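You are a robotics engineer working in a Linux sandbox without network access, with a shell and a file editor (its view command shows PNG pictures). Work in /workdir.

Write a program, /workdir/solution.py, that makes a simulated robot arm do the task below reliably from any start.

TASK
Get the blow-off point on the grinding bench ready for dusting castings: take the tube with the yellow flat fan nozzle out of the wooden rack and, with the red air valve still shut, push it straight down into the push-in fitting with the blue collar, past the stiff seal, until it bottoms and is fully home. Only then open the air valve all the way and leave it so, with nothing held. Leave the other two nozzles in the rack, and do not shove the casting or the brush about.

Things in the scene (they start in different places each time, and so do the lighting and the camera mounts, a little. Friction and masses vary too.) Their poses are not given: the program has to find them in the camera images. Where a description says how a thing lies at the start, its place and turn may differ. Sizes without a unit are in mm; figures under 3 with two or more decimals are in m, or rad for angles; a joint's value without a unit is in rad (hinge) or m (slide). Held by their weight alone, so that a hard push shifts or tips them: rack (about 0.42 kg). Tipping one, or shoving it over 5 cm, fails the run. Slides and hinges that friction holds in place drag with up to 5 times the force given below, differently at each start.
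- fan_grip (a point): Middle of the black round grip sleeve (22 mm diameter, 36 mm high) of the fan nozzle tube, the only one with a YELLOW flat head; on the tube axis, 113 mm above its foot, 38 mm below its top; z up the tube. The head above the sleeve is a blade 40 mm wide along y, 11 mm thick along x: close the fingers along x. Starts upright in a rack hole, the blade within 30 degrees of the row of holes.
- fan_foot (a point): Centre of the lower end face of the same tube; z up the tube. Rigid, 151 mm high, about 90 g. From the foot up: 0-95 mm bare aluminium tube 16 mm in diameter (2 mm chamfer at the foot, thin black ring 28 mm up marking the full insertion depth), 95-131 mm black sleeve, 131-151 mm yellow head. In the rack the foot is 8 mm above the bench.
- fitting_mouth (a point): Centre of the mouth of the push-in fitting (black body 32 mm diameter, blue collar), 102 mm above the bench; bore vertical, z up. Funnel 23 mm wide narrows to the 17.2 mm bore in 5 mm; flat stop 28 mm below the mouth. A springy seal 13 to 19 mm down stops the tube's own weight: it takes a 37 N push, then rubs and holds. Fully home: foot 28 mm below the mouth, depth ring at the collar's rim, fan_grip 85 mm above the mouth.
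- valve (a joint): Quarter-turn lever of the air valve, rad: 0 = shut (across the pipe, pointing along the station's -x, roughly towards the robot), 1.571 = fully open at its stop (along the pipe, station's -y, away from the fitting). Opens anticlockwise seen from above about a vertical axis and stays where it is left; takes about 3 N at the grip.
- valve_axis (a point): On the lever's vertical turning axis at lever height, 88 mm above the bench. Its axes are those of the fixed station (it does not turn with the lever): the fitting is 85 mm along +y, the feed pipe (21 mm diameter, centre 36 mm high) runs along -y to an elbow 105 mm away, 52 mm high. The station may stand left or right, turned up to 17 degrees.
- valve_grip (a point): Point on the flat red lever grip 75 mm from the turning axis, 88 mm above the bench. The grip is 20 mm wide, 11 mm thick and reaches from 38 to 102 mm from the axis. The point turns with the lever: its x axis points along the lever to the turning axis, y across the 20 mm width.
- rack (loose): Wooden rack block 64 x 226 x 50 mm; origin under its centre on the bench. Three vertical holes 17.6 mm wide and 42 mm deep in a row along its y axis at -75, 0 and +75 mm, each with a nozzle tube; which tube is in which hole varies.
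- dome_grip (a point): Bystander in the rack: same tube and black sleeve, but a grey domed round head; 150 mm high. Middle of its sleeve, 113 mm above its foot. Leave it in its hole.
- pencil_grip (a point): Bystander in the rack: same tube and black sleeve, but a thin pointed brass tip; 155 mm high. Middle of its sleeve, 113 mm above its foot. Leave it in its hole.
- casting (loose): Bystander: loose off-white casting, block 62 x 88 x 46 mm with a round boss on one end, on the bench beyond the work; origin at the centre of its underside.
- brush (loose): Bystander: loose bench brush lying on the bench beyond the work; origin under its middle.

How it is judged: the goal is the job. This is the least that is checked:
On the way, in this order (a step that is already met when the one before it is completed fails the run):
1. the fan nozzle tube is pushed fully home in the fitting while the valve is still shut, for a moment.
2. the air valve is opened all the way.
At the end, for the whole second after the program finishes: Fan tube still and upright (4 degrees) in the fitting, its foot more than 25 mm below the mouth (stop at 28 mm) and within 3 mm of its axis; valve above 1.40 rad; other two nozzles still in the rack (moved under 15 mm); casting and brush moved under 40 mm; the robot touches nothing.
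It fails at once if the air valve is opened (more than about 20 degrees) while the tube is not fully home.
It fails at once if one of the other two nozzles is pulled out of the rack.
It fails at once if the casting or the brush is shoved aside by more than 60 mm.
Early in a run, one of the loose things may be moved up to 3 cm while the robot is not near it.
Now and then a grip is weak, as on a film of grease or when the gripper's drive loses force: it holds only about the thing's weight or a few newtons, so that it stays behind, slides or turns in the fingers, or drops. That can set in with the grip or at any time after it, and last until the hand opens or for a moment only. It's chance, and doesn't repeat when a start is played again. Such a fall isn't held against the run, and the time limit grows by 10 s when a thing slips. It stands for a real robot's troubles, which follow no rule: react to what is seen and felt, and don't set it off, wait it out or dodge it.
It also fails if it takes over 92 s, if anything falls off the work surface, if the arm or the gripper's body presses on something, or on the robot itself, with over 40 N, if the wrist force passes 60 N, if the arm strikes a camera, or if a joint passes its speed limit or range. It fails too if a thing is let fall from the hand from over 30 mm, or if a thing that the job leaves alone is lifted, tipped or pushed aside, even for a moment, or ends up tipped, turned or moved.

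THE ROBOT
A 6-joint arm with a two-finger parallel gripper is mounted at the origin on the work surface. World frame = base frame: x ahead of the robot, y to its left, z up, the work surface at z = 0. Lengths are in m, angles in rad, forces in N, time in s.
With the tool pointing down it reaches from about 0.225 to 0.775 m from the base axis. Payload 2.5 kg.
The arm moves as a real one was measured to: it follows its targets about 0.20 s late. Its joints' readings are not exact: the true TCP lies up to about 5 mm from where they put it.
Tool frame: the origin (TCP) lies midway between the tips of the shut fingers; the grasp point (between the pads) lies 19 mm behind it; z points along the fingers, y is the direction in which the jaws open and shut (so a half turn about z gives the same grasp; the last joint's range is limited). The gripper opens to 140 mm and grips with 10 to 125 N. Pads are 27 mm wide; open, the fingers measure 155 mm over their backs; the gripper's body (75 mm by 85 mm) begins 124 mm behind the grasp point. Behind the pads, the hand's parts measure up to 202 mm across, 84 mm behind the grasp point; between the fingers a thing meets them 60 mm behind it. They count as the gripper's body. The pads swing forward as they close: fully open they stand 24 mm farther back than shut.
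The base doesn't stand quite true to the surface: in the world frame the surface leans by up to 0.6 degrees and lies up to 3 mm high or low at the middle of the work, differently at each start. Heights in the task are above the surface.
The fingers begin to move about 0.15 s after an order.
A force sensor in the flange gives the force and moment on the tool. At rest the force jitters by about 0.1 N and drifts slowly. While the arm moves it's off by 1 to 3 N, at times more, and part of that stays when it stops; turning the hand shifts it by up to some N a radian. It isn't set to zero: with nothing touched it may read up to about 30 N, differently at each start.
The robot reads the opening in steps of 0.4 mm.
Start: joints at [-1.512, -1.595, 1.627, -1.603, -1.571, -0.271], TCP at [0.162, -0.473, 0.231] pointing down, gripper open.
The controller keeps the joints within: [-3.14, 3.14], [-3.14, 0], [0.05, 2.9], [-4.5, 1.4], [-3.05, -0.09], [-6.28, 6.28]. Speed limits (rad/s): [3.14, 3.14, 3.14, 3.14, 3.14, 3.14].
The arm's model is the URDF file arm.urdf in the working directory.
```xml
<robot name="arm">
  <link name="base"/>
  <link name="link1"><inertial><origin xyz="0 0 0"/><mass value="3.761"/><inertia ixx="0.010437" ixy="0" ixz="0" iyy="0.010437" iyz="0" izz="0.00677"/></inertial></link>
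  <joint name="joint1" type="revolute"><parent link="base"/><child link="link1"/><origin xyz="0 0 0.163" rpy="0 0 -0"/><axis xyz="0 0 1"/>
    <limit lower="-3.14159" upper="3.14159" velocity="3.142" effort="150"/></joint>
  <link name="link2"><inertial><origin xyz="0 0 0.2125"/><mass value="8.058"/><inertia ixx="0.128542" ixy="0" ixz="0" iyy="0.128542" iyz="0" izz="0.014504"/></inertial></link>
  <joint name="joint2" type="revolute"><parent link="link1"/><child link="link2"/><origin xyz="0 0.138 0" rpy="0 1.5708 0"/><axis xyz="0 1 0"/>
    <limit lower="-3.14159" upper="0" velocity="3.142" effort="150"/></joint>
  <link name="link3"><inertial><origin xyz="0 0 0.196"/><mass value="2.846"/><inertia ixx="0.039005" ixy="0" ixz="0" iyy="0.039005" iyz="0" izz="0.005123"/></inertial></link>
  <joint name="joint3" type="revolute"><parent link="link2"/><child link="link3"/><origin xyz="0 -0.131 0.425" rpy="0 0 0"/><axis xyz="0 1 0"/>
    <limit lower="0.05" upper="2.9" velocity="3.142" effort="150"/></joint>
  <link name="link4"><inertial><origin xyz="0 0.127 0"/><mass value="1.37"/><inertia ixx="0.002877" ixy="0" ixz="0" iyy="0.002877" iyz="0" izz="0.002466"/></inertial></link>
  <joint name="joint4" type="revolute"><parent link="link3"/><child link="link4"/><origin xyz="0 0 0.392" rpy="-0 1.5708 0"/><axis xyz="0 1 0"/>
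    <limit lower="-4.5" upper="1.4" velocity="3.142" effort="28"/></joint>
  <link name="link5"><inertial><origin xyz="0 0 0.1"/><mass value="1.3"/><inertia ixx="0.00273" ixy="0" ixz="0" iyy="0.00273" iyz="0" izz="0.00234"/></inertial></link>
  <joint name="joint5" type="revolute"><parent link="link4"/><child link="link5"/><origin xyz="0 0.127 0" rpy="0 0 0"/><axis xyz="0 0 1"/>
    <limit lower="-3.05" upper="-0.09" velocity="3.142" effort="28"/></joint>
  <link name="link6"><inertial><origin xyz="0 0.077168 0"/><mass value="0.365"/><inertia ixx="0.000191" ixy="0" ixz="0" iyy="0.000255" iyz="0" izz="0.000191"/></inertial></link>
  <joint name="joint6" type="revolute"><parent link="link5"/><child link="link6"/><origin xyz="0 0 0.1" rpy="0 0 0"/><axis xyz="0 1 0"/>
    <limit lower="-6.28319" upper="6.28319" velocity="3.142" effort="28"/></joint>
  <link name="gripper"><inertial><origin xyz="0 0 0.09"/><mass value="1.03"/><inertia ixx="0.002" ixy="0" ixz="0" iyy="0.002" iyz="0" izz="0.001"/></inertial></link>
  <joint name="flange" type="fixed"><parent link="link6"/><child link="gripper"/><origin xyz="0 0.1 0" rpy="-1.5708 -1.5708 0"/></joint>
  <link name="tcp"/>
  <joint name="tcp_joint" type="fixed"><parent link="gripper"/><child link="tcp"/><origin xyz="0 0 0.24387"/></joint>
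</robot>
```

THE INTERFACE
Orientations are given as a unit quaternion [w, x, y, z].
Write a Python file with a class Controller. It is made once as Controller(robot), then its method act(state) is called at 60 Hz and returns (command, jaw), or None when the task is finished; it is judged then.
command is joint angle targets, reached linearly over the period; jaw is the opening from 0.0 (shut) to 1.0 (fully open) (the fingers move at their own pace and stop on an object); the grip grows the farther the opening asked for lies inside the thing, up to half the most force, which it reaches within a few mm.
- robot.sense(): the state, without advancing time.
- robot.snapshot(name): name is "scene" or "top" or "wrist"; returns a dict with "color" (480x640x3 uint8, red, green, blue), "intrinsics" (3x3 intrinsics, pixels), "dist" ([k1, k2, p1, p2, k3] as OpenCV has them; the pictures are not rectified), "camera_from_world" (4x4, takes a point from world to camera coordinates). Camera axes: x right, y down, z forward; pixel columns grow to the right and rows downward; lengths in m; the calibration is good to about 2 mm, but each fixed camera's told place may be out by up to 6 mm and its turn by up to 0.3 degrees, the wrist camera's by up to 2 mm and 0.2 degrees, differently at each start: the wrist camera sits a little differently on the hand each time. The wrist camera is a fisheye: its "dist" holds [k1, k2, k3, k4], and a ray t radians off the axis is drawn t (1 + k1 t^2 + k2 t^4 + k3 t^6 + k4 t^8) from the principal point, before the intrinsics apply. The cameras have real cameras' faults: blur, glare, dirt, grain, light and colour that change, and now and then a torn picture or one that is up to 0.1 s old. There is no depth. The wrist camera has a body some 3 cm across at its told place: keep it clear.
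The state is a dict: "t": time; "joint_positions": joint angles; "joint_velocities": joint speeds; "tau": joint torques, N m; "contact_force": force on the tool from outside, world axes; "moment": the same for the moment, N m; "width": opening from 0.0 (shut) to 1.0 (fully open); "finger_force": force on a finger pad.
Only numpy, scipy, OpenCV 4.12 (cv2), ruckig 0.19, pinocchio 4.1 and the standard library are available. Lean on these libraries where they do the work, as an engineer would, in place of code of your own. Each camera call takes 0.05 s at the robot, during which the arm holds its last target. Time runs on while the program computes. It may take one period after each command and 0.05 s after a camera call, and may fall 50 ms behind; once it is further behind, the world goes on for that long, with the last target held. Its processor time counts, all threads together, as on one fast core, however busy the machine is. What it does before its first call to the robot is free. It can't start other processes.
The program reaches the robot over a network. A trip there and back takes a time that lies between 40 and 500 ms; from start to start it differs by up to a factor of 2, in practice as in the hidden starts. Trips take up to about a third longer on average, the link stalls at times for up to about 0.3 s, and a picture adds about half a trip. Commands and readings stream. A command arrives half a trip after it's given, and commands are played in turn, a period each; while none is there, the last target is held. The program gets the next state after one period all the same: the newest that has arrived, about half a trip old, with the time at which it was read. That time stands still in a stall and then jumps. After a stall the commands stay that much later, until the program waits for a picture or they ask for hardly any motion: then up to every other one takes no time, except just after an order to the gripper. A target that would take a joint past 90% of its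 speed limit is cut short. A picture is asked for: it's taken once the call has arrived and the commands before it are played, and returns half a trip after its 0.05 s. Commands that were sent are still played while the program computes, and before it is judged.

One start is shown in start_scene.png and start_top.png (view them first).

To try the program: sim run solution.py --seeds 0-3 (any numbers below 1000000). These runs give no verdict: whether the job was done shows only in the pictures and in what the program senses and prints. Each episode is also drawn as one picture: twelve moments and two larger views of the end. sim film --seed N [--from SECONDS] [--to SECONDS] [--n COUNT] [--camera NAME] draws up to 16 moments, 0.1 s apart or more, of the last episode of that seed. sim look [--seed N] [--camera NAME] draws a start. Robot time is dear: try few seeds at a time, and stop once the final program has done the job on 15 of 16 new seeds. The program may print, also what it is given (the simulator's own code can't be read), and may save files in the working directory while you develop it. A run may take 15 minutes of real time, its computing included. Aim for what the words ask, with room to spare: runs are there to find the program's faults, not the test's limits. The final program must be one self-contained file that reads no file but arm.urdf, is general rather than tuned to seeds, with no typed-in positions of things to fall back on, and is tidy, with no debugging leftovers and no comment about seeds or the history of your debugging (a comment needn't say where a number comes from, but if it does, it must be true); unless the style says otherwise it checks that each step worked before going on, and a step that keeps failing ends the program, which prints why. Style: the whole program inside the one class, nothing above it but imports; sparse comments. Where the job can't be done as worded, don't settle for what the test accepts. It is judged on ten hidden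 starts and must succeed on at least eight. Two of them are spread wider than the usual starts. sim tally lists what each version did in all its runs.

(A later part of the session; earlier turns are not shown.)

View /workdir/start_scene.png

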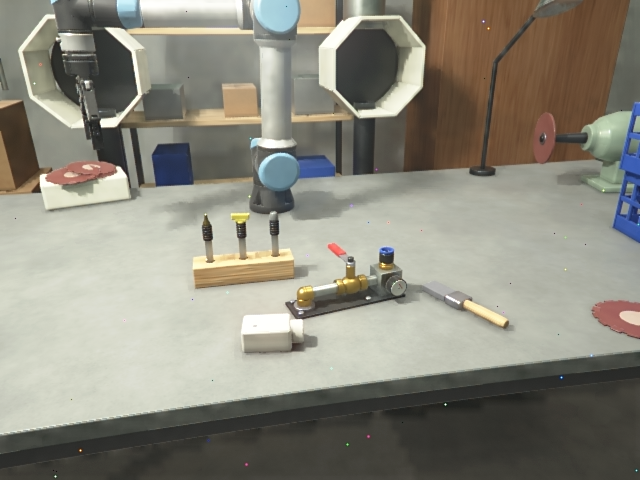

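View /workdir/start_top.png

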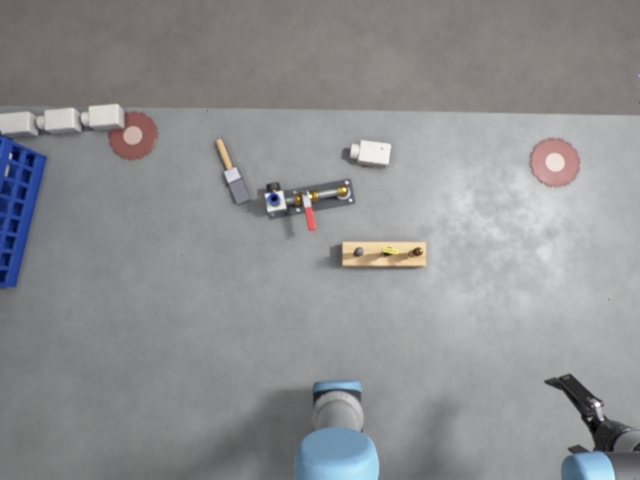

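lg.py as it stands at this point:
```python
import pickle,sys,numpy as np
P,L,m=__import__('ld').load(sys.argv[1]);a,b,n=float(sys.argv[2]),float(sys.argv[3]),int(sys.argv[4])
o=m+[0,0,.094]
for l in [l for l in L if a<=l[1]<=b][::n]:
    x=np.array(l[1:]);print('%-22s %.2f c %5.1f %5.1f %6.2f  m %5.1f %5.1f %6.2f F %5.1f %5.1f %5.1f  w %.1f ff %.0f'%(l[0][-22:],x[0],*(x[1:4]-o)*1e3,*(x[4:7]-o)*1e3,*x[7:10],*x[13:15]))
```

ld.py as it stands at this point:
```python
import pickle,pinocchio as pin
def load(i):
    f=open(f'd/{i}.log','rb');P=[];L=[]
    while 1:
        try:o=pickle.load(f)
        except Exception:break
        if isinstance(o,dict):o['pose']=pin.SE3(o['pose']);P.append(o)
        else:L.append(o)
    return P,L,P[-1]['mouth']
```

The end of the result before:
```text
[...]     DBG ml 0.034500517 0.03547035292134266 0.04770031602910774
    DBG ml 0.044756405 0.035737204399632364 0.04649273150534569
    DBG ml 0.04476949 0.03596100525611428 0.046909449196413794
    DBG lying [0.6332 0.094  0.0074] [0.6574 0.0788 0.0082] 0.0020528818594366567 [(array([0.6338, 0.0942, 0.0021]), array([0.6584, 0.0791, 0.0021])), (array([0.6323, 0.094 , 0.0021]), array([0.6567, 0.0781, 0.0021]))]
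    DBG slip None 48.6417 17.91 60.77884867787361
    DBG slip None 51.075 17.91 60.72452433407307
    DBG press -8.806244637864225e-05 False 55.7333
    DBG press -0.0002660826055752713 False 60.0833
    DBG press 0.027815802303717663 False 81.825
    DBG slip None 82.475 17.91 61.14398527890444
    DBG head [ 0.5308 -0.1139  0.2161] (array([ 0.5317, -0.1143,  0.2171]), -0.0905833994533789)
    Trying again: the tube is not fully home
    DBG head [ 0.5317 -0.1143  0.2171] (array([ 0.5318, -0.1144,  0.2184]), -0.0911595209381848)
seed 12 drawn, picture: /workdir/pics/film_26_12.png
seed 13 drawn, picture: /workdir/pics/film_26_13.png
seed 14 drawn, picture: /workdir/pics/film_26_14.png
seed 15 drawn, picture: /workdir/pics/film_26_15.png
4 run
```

```bash
cd /workdir; python3 lg.py 9541 42 48 16;python3 lg.py 9541 54 72 20; python3 - <<'E'
import ld,cv2,numpy as np
I=[]
for i,ts in (('c214',(38.5,40,42)),('9541',(32,35,60)),('f647',(17,22.3)),('7262',(16.6,))):
    P,L,m=ld.load(i);P=[p for p in P if p['name']=='wrist']
    for t in ts:I.append(min(P,key=lambda p:abs(p['t']-t))['color'][...,::-1])
cv2.imwrite('m.png',np.vstack([np.hstack(I[i:i+3]) for i in (0,3,6)]))
P,L,m=ld.load('9541');w=''
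for l in L:
    k='/'.join(l[0].split('/')[:3])
    if k!=w and 23<l[1]<55:print(round(l[1],1),k,end=' | ');w=k
E
```

View /workdir/m.png

View /workdir/pics/film_26_15.png

```text
fetch_tube/take_lying  42.01 c  95.6 212.2 -169.67  m  95.6 212.2 -166.68 F  -0.3   0.2  -0.5  w 48.2 ff 0
fetch_tube/take_lying  42.27 c  95.6 212.2 -171.53  m  95.6 212.2 -168.42 F  -1.2  -0.5   0.1  w 48.2 ff 0
fetch_tube/take_lying  42.53 c  95.6 212.2 -173.40  m  95.6 212.2 -170.27 F  -0.6   1.0   0.0  w 48.2 ff 0
fetch_tube/take_lying  42.76 c  95.6 212.2 -175.27  m  95.6 212.2 -171.85 F  -0.9   0.3   0.4  w 48.2 ff 0
fetch_tube/take_lying  43.06 c  95.6 212.2 -177.13  m  95.6 212.2 -173.90 F  -0.7   0.5   0.3  w 48.2 ff 0
fetch_tube/take_lying  43.34 c  95.6 212.2 -179.00  m  95.6 212.2 -175.81 F  -1.1  -0.3   0.3  w 48.2 ff 0
fetch_tube/take_lying  43.59 c  95.6 212.2 -180.87  m  95.6 212.2 -177.57 F  -1.3   0.2   0.2  w 48.2 ff 0
fetch_tube/take_lying  43.86 c  95.6 212.2 -182.73  m  95.6 212.2 -179.43 F  -0.9   0.2   0.2  w 48.2 ff 0
fetch_tube/take_lying  44.14 c  95.6 212.2 -184.60  m  95.6 212.2 -181.42 F  -0.7   1.0  -0.6  w 48.2 ff 0
fetch_tube/take_lying  44.41 c  95.6 212.2 -186.47  m  95.6 212.2 -183.29 F  -1.1   0.3  -1.0  w 48.2 ff 0
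fetch_tube/take_lying  44.67 c  95.6 212.2 -188.33  m  95.6 212.2 -185.10 F  -0.8   0.2  -0.2  w 48.2 ff 0
h_tube/take_lying/wait 44.93 c  95.6 212.2 -189.38  m  95.7 212.3 -186.17 F  -2.0  -1.1  12.8  w 48.2 ff 7
h_tube/take_lying/wait 45.21 c  95.6 212.2 -189.38  m  95.8 212.3 -186.69 F  -5.2  -2.1  29.1  w 48.2 ff 15
h_tube/take_lying/move 45.47 c  95.8 212.3 -184.71  m  95.9 212.3 -186.76 F  -5.7  -2.7  32.3  w 48.2 ff 16
e/take_lying/grip/wait 45.74 c  95.8 212.3 -184.69  m  95.8 212.3 -186.01 F  -3.2  -0.9   8.5  w 48.2 ff 5
h_tube/take_lying/grip 46.00 c  95.8 212.3 -184.69  m  96.2 212.7 -184.57 F   1.0   1.9   1.9  w 28.3 ff 1
e/take_lying/grip/wait 46.26 c  95.8 212.3 -184.69  m  96.1 212.6 -184.47 F   0.9   1.7   1.9  w 23.9 ff 1
e/take_lying/grip/wait 46.53 c  95.8 212.3 -184.69  m  96.2 212.8 -184.16 F   1.3   3.0   4.1  w 17.9 ff 61
h_tube/take_lying/move 46.80 c  95.8 212.3 -176.73  m  96.3 212.8 -184.15 F   1.4   3.2   4.3  w 17.9 ff 61
h_tube/take_lying/move 47.07 c  95.8 212.3 -120.11  m  96.0 212.6 -183.68 F  -0.3   0.8  -1.9  w 17.9 ff 61
h_tube/take_lying/move 47.33 c  95.7 212.2 -53.44  m  95.8 212.3 -158.23 F  -0.7   0.6  -0.1  w 17.9 ff 61
h_tube/take_lying/move 47.59 c  95.6 212.2   6.88  m  96.4 212.1 -99.98 F  -1.1   0.1  -2.1  w 17.9 ff 61
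arry/check_hold/settle 47.88 c  95.6 212.2  19.00  m  96.7 212.0 -30.18 F  -1.3  -0.5   0.3  w 17.9 ff 61
insert/press           54.00 c  -0.1   0.5  12.35  m  -0.1   0.6  14.65 F   0.2  -0.6  -0.2  w 17.9 ff 61
insert/press           54.33 c  -0.1   0.5  10.51  m  -0.1   0.6  12.78 F  -0.4  -0.7   0.3  w 17.9 ff 61
insert/press           54.67 c  -0.3   0.6   9.55  m   0.0   0.3  11.85 F  -1.7  -0.2   7.7  w 17.9 ff 61
insert/press           54.99 c  -0.4   0.6   9.15  m   0.1   0.1  11.46 F  -1.9  -0.2  13.1  w 17.9 ff 62
insert/press           55.33 c  -0.5   0.6   9.00  m   0.0   0.1  11.31 F  -1.6   0.1  15.4  w 17.9 ff 62
insert/press           55.64 c  -0.5   0.6   8.96  m  -0.0   0.1  11.27 F  -1.5   0.1  15.6  w 17.9 ff 62
insert/shift/move      56.00 c  -0.5   0.6  16.67  m  -0.0   0.1  11.25 F  -1.4   0.2  15.8  w 17.9 ff 62
insert/move_foot/move  56.33 c  -1.3   7.1  19.06  m  -0.5   0.7  13.58 F   0.5  -0.8   0.1  w 17.9 ff 61
sert/zero_force/settle 56.67 c  -1.3   7.4  19.17  m  -1.0   4.9  18.08 F  -0.7  -0.1  -0.4  w 17.9 ff 61
sert/zero_force/settle 56.99 c  -1.3   7.4  19.17  m  -1.3   7.3  19.00 F  -0.1  -0.7  -0.6  w 17.9 ff 61
insert/press           57.34 c  -1.3   7.4  18.77  m  -1.4   7.5  19.05 F  -0.0  -0.0   0.1  w 17.9 ff 61
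insert/press           57.66 c  -1.3   7.4  16.58  m  -1.4   7.5  18.86 F   0.1   0.1   0.0  w 17.9 ff 61
insert/press           57.99 c  -1.4   7.4  14.66  m  -1.4   7.5  16.95 F   0.7  -0.4   0.4  w 17.9 ff 61
insert/press           58.34 c  -1.3   7.4  12.75  m  -1.4   7.5  15.02 F  -0.2  -0.5  -0.1  w 17.9 ff 61
insert/press           58.67 c  -1.3   7.4  11.02  m  -1.4   7.5  13.19 F   0.3  -0.7  -0.4  w 17.9 ff 61
insert/press           58.97 c  -1.4   7.4   9.85  m  -1.3   7.3  12.13 F  -0.5   0.5   4.4  w 17.9 ff 61
insert/press           59.33 c  -1.7   7.5   9.38  m  -1.1   7.0  11.67 F  -1.4   1.1  12.5  w 17.9 ff 62
insert/press           59.65 c  -1.7   7.5   9.21  m  -1.2   7.0  11.49 F  -1.4   1.4  15.2  w 17.9 ff 62
insert/press           60.01 c  -1.8   7.5   9.15  m  -1.3   7.0  11.43 F  -1.5   1.5  16.1  w 17.9 ff 62
insert/shift/move      60.33 c  -1.8   7.5  16.58  m  -1.3   7.0  11.42 F  -1.3   2.1  16.3  w 17.9 ff 62
insert/move_foot/move  60.67 c   0.2  -1.8  18.51  m  -1.8   7.6  13.55 F   0.4   0.3  -0.6  w 17.9 ff 61
sert/zero_force/settle 61.00 c   1.2  -6.4  19.17  m  -0.8   3.3  17.49 F   0.2   1.5  -0.3  w 17.9 ff 61
sert/zero_force/settle 61.34 c   1.2  -6.4  19.17  m   1.0  -5.7  18.96 F   0.2   1.4   0.1  w 17.9 ff 61
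insert/zero_force      61.67 c   1.2  -6.4  19.17  m   1.1  -6.3  19.04 F   0.6   1.2   0.0  w 17.9 ff 61
insert/press           62.00 c   1.2  -6.4  17.70  m   1.1  -6.3  19.04 F  -0.1   0.0  -0.2  w 17.9 ff 61
insert/press           62.33 c   1.1  -6.3  15.85  m   1.1  -6.3  18.18 F   0.4   0.3   0.5  w 17.9 ff 61
insert/press           62.67 c   1.1  -6.4  13.89  m   1.1  -6.3  16.22 F  -0.2  -1.1   0.0  w 17.9 ff 61
insert/press           63.00 c   1.1  -6.3  11.95  m   1.1  -6.3  14.28 F  -0.6  -1.4   0.7  w 17.9 ff 61
insert/press           63.33 c   1.1  -6.4  10.07  m   1.1  -6.3  12.40 F  -0.2  -0.9   0.3  w 17.9 ff 61
insert/press           63.67 c   1.2  -6.4   8.09  m   1.1  -6.3  10.42 F  -0.0  -0.9  -0.0  w 17.9 ff 61
insert/press           64.01 c   1.1  -6.3   6.12  m   1.1  -6.3   8.44 F  -0.1  -1.0   1.5  w 17.9 ff 61
insert/press           64.32 c   1.1  -6.3   4.51  m   1.2  -6.4   6.84 F   0.4  -0.8   2.2  w 17.9 ff 61
insert/press           64.65 c   1.0  -6.3   3.12  m   1.3  -6.5   5.45 F   1.2  -0.8   4.1  w 17.9 ff 61
insert/press           65.01 c   1.0  -6.3   1.88  m   1.3  -6.5   4.21 F   1.5  -1.9   6.1  w 17.9 ff 61
insert/press           65.33 c   1.0  -6.3   0.27  m   1.3  -6.4   2.80 F   2.2  -2.6   3.7  w 17.9 ff 61
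insert/press           65.67 c   1.1  -6.3  -1.74  m   1.3  -6.5   1.46 F   2.5  -2.4   3.9  w 17.9 ff 61
insert/press           66.01 c   1.1  -6.4  -4.05  m   1.3  -6.5  -0.49 F   3.0  -2.5   3.2  w 17.9 ff 61
insert/press           66.33 c   1.1  -6.4  -6.46  m   1.4  -6.5  -2.58 F   3.2  -2.0   5.2  w 17.9 ff 61
insert/press           66.67 c   1.0  -6.3  -8.01  m   1.6  -6.8  -4.03 F   2.3  -2.7  10.2  w 17.9 ff 61
insert/press           66.99 c   1.1  -6.3  -9.57  m   1.4  -6.5  -6.46 F   2.9  -2.5   4.3  w 17.9 ff 61
insert/press           67.33 c   1.2  -6.4 -12.24  m   1.3  -6.5  -8.33 F   2.8  -2.7   3.3  w 17.9 ff 61
insert/press           67.66 c   1.2  -6.4 -14.46  m   1.5  -6.6 -10.69 F   2.1  -2.7   3.7  w 17.9 ff 61
insert/press           67.99 c   1.1  -6.4 -16.67  m   1.6  -6.7 -12.61 F   2.5  -1.7   5.4  w 17.9 ff 61
insert/press           68.33 c   1.2  -6.4 -19.32  m   1.5  -6.6 -15.41 F   2.8  -3.7   4.7  w 17.9 ff 61
insert/press           68.63 c   1.0  -6.4 -20.32  m   1.8  -6.9 -16.25 F   0.5  -1.1  15.2  w 17.9 ff 61
insert/press           69.00 c   0.7  -6.3 -20.63  m   1.9  -7.2 -16.56 F  -1.1  -0.4  24.9  w 17.9 ff 62
insert/press           69.33 c   0.6  -6.3 -20.71  m   1.8  -7.2 -16.64 F  -0.2  -0.5  26.5  w 17.9 ff 62
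insert/press           69.67 c   0.6  -6.3 -20.75  m   1.7  -7.2 -16.66 F   0.0  -0.5  27.5  w 17.9 ff 62
insert/press           70.00 c   0.6  -6.3 -20.76  m   1.7  -7.2 -16.66 F   0.1   0.2  27.3  w 17.9 ff 62
insert/press           70.33 c   0.6  -6.3 -20.77  m   1.7  -7.2 -16.67 F  -0.3  -0.1  27.1  w 17.9 ff 62
insert/press           70.67 c   0.6  -6.3 -20.75  m   1.7  -7.2 -16.67 F  -0.2   0.5  27.5  w 17.9 ff 62
insert/press           71.00 c   0.6  -6.3 -20.76  m   1.7  -7.2 -16.67 F  -0.6   0.1  27.3  w 17.9 ff 62
insert/press           71.30 c   0.6  -6.3 -20.75  m   1.7  -7.2 -16.67 F   0.0  -0.4  27.0  w 17.9 ff 62
insert/press           71.66 c   0.6  -6.3 -20.74  m   1.7  -7.2 -16.66 F   0.2   0.3  27.1  w 17.9 ff 62
insert/press           72.00 c   0.6  -6.3 -20.73  m   1.7  -7.2 -16.65 F  -0.0   0.1  27.1  w 17.9 ff 62
23.0 carry/check_hold/settle | 23.5 carry/check_hold/look_for_tube | 26.0 fetch_tube/view_head/hover | 30.1 fetch_tube/view_head/observe | 31.5 fetch_tube/view_lying/hover | 33.0 fetch_tube/view_lying/observe | 33.7 fetch_tube/view_lying/hover | 35.4 fetch_tube/view_lying/observe | 36.1 fetch_tube/take_lying/move | 40.3 fetch_tube/take_lying/zero_force | 41.3 fetch_tube/take_lying | 44.8 fetch_tube/take_lying/wait | 45.2 fetch_tube/take_lying/move | 45.5 fetch_tube/take_lying/grip | 46.6 fetch_tube/take_lying/move | 47.9 carry/check_hold/settle | 48.6 carry/move_foot/move | 50.2 carry/check_hold/settle | 51.1 insert/move_foot/move | 52.0 insert/zero_force/settle | 52.7 insert/zero_force | 52.9 insert/press |
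```

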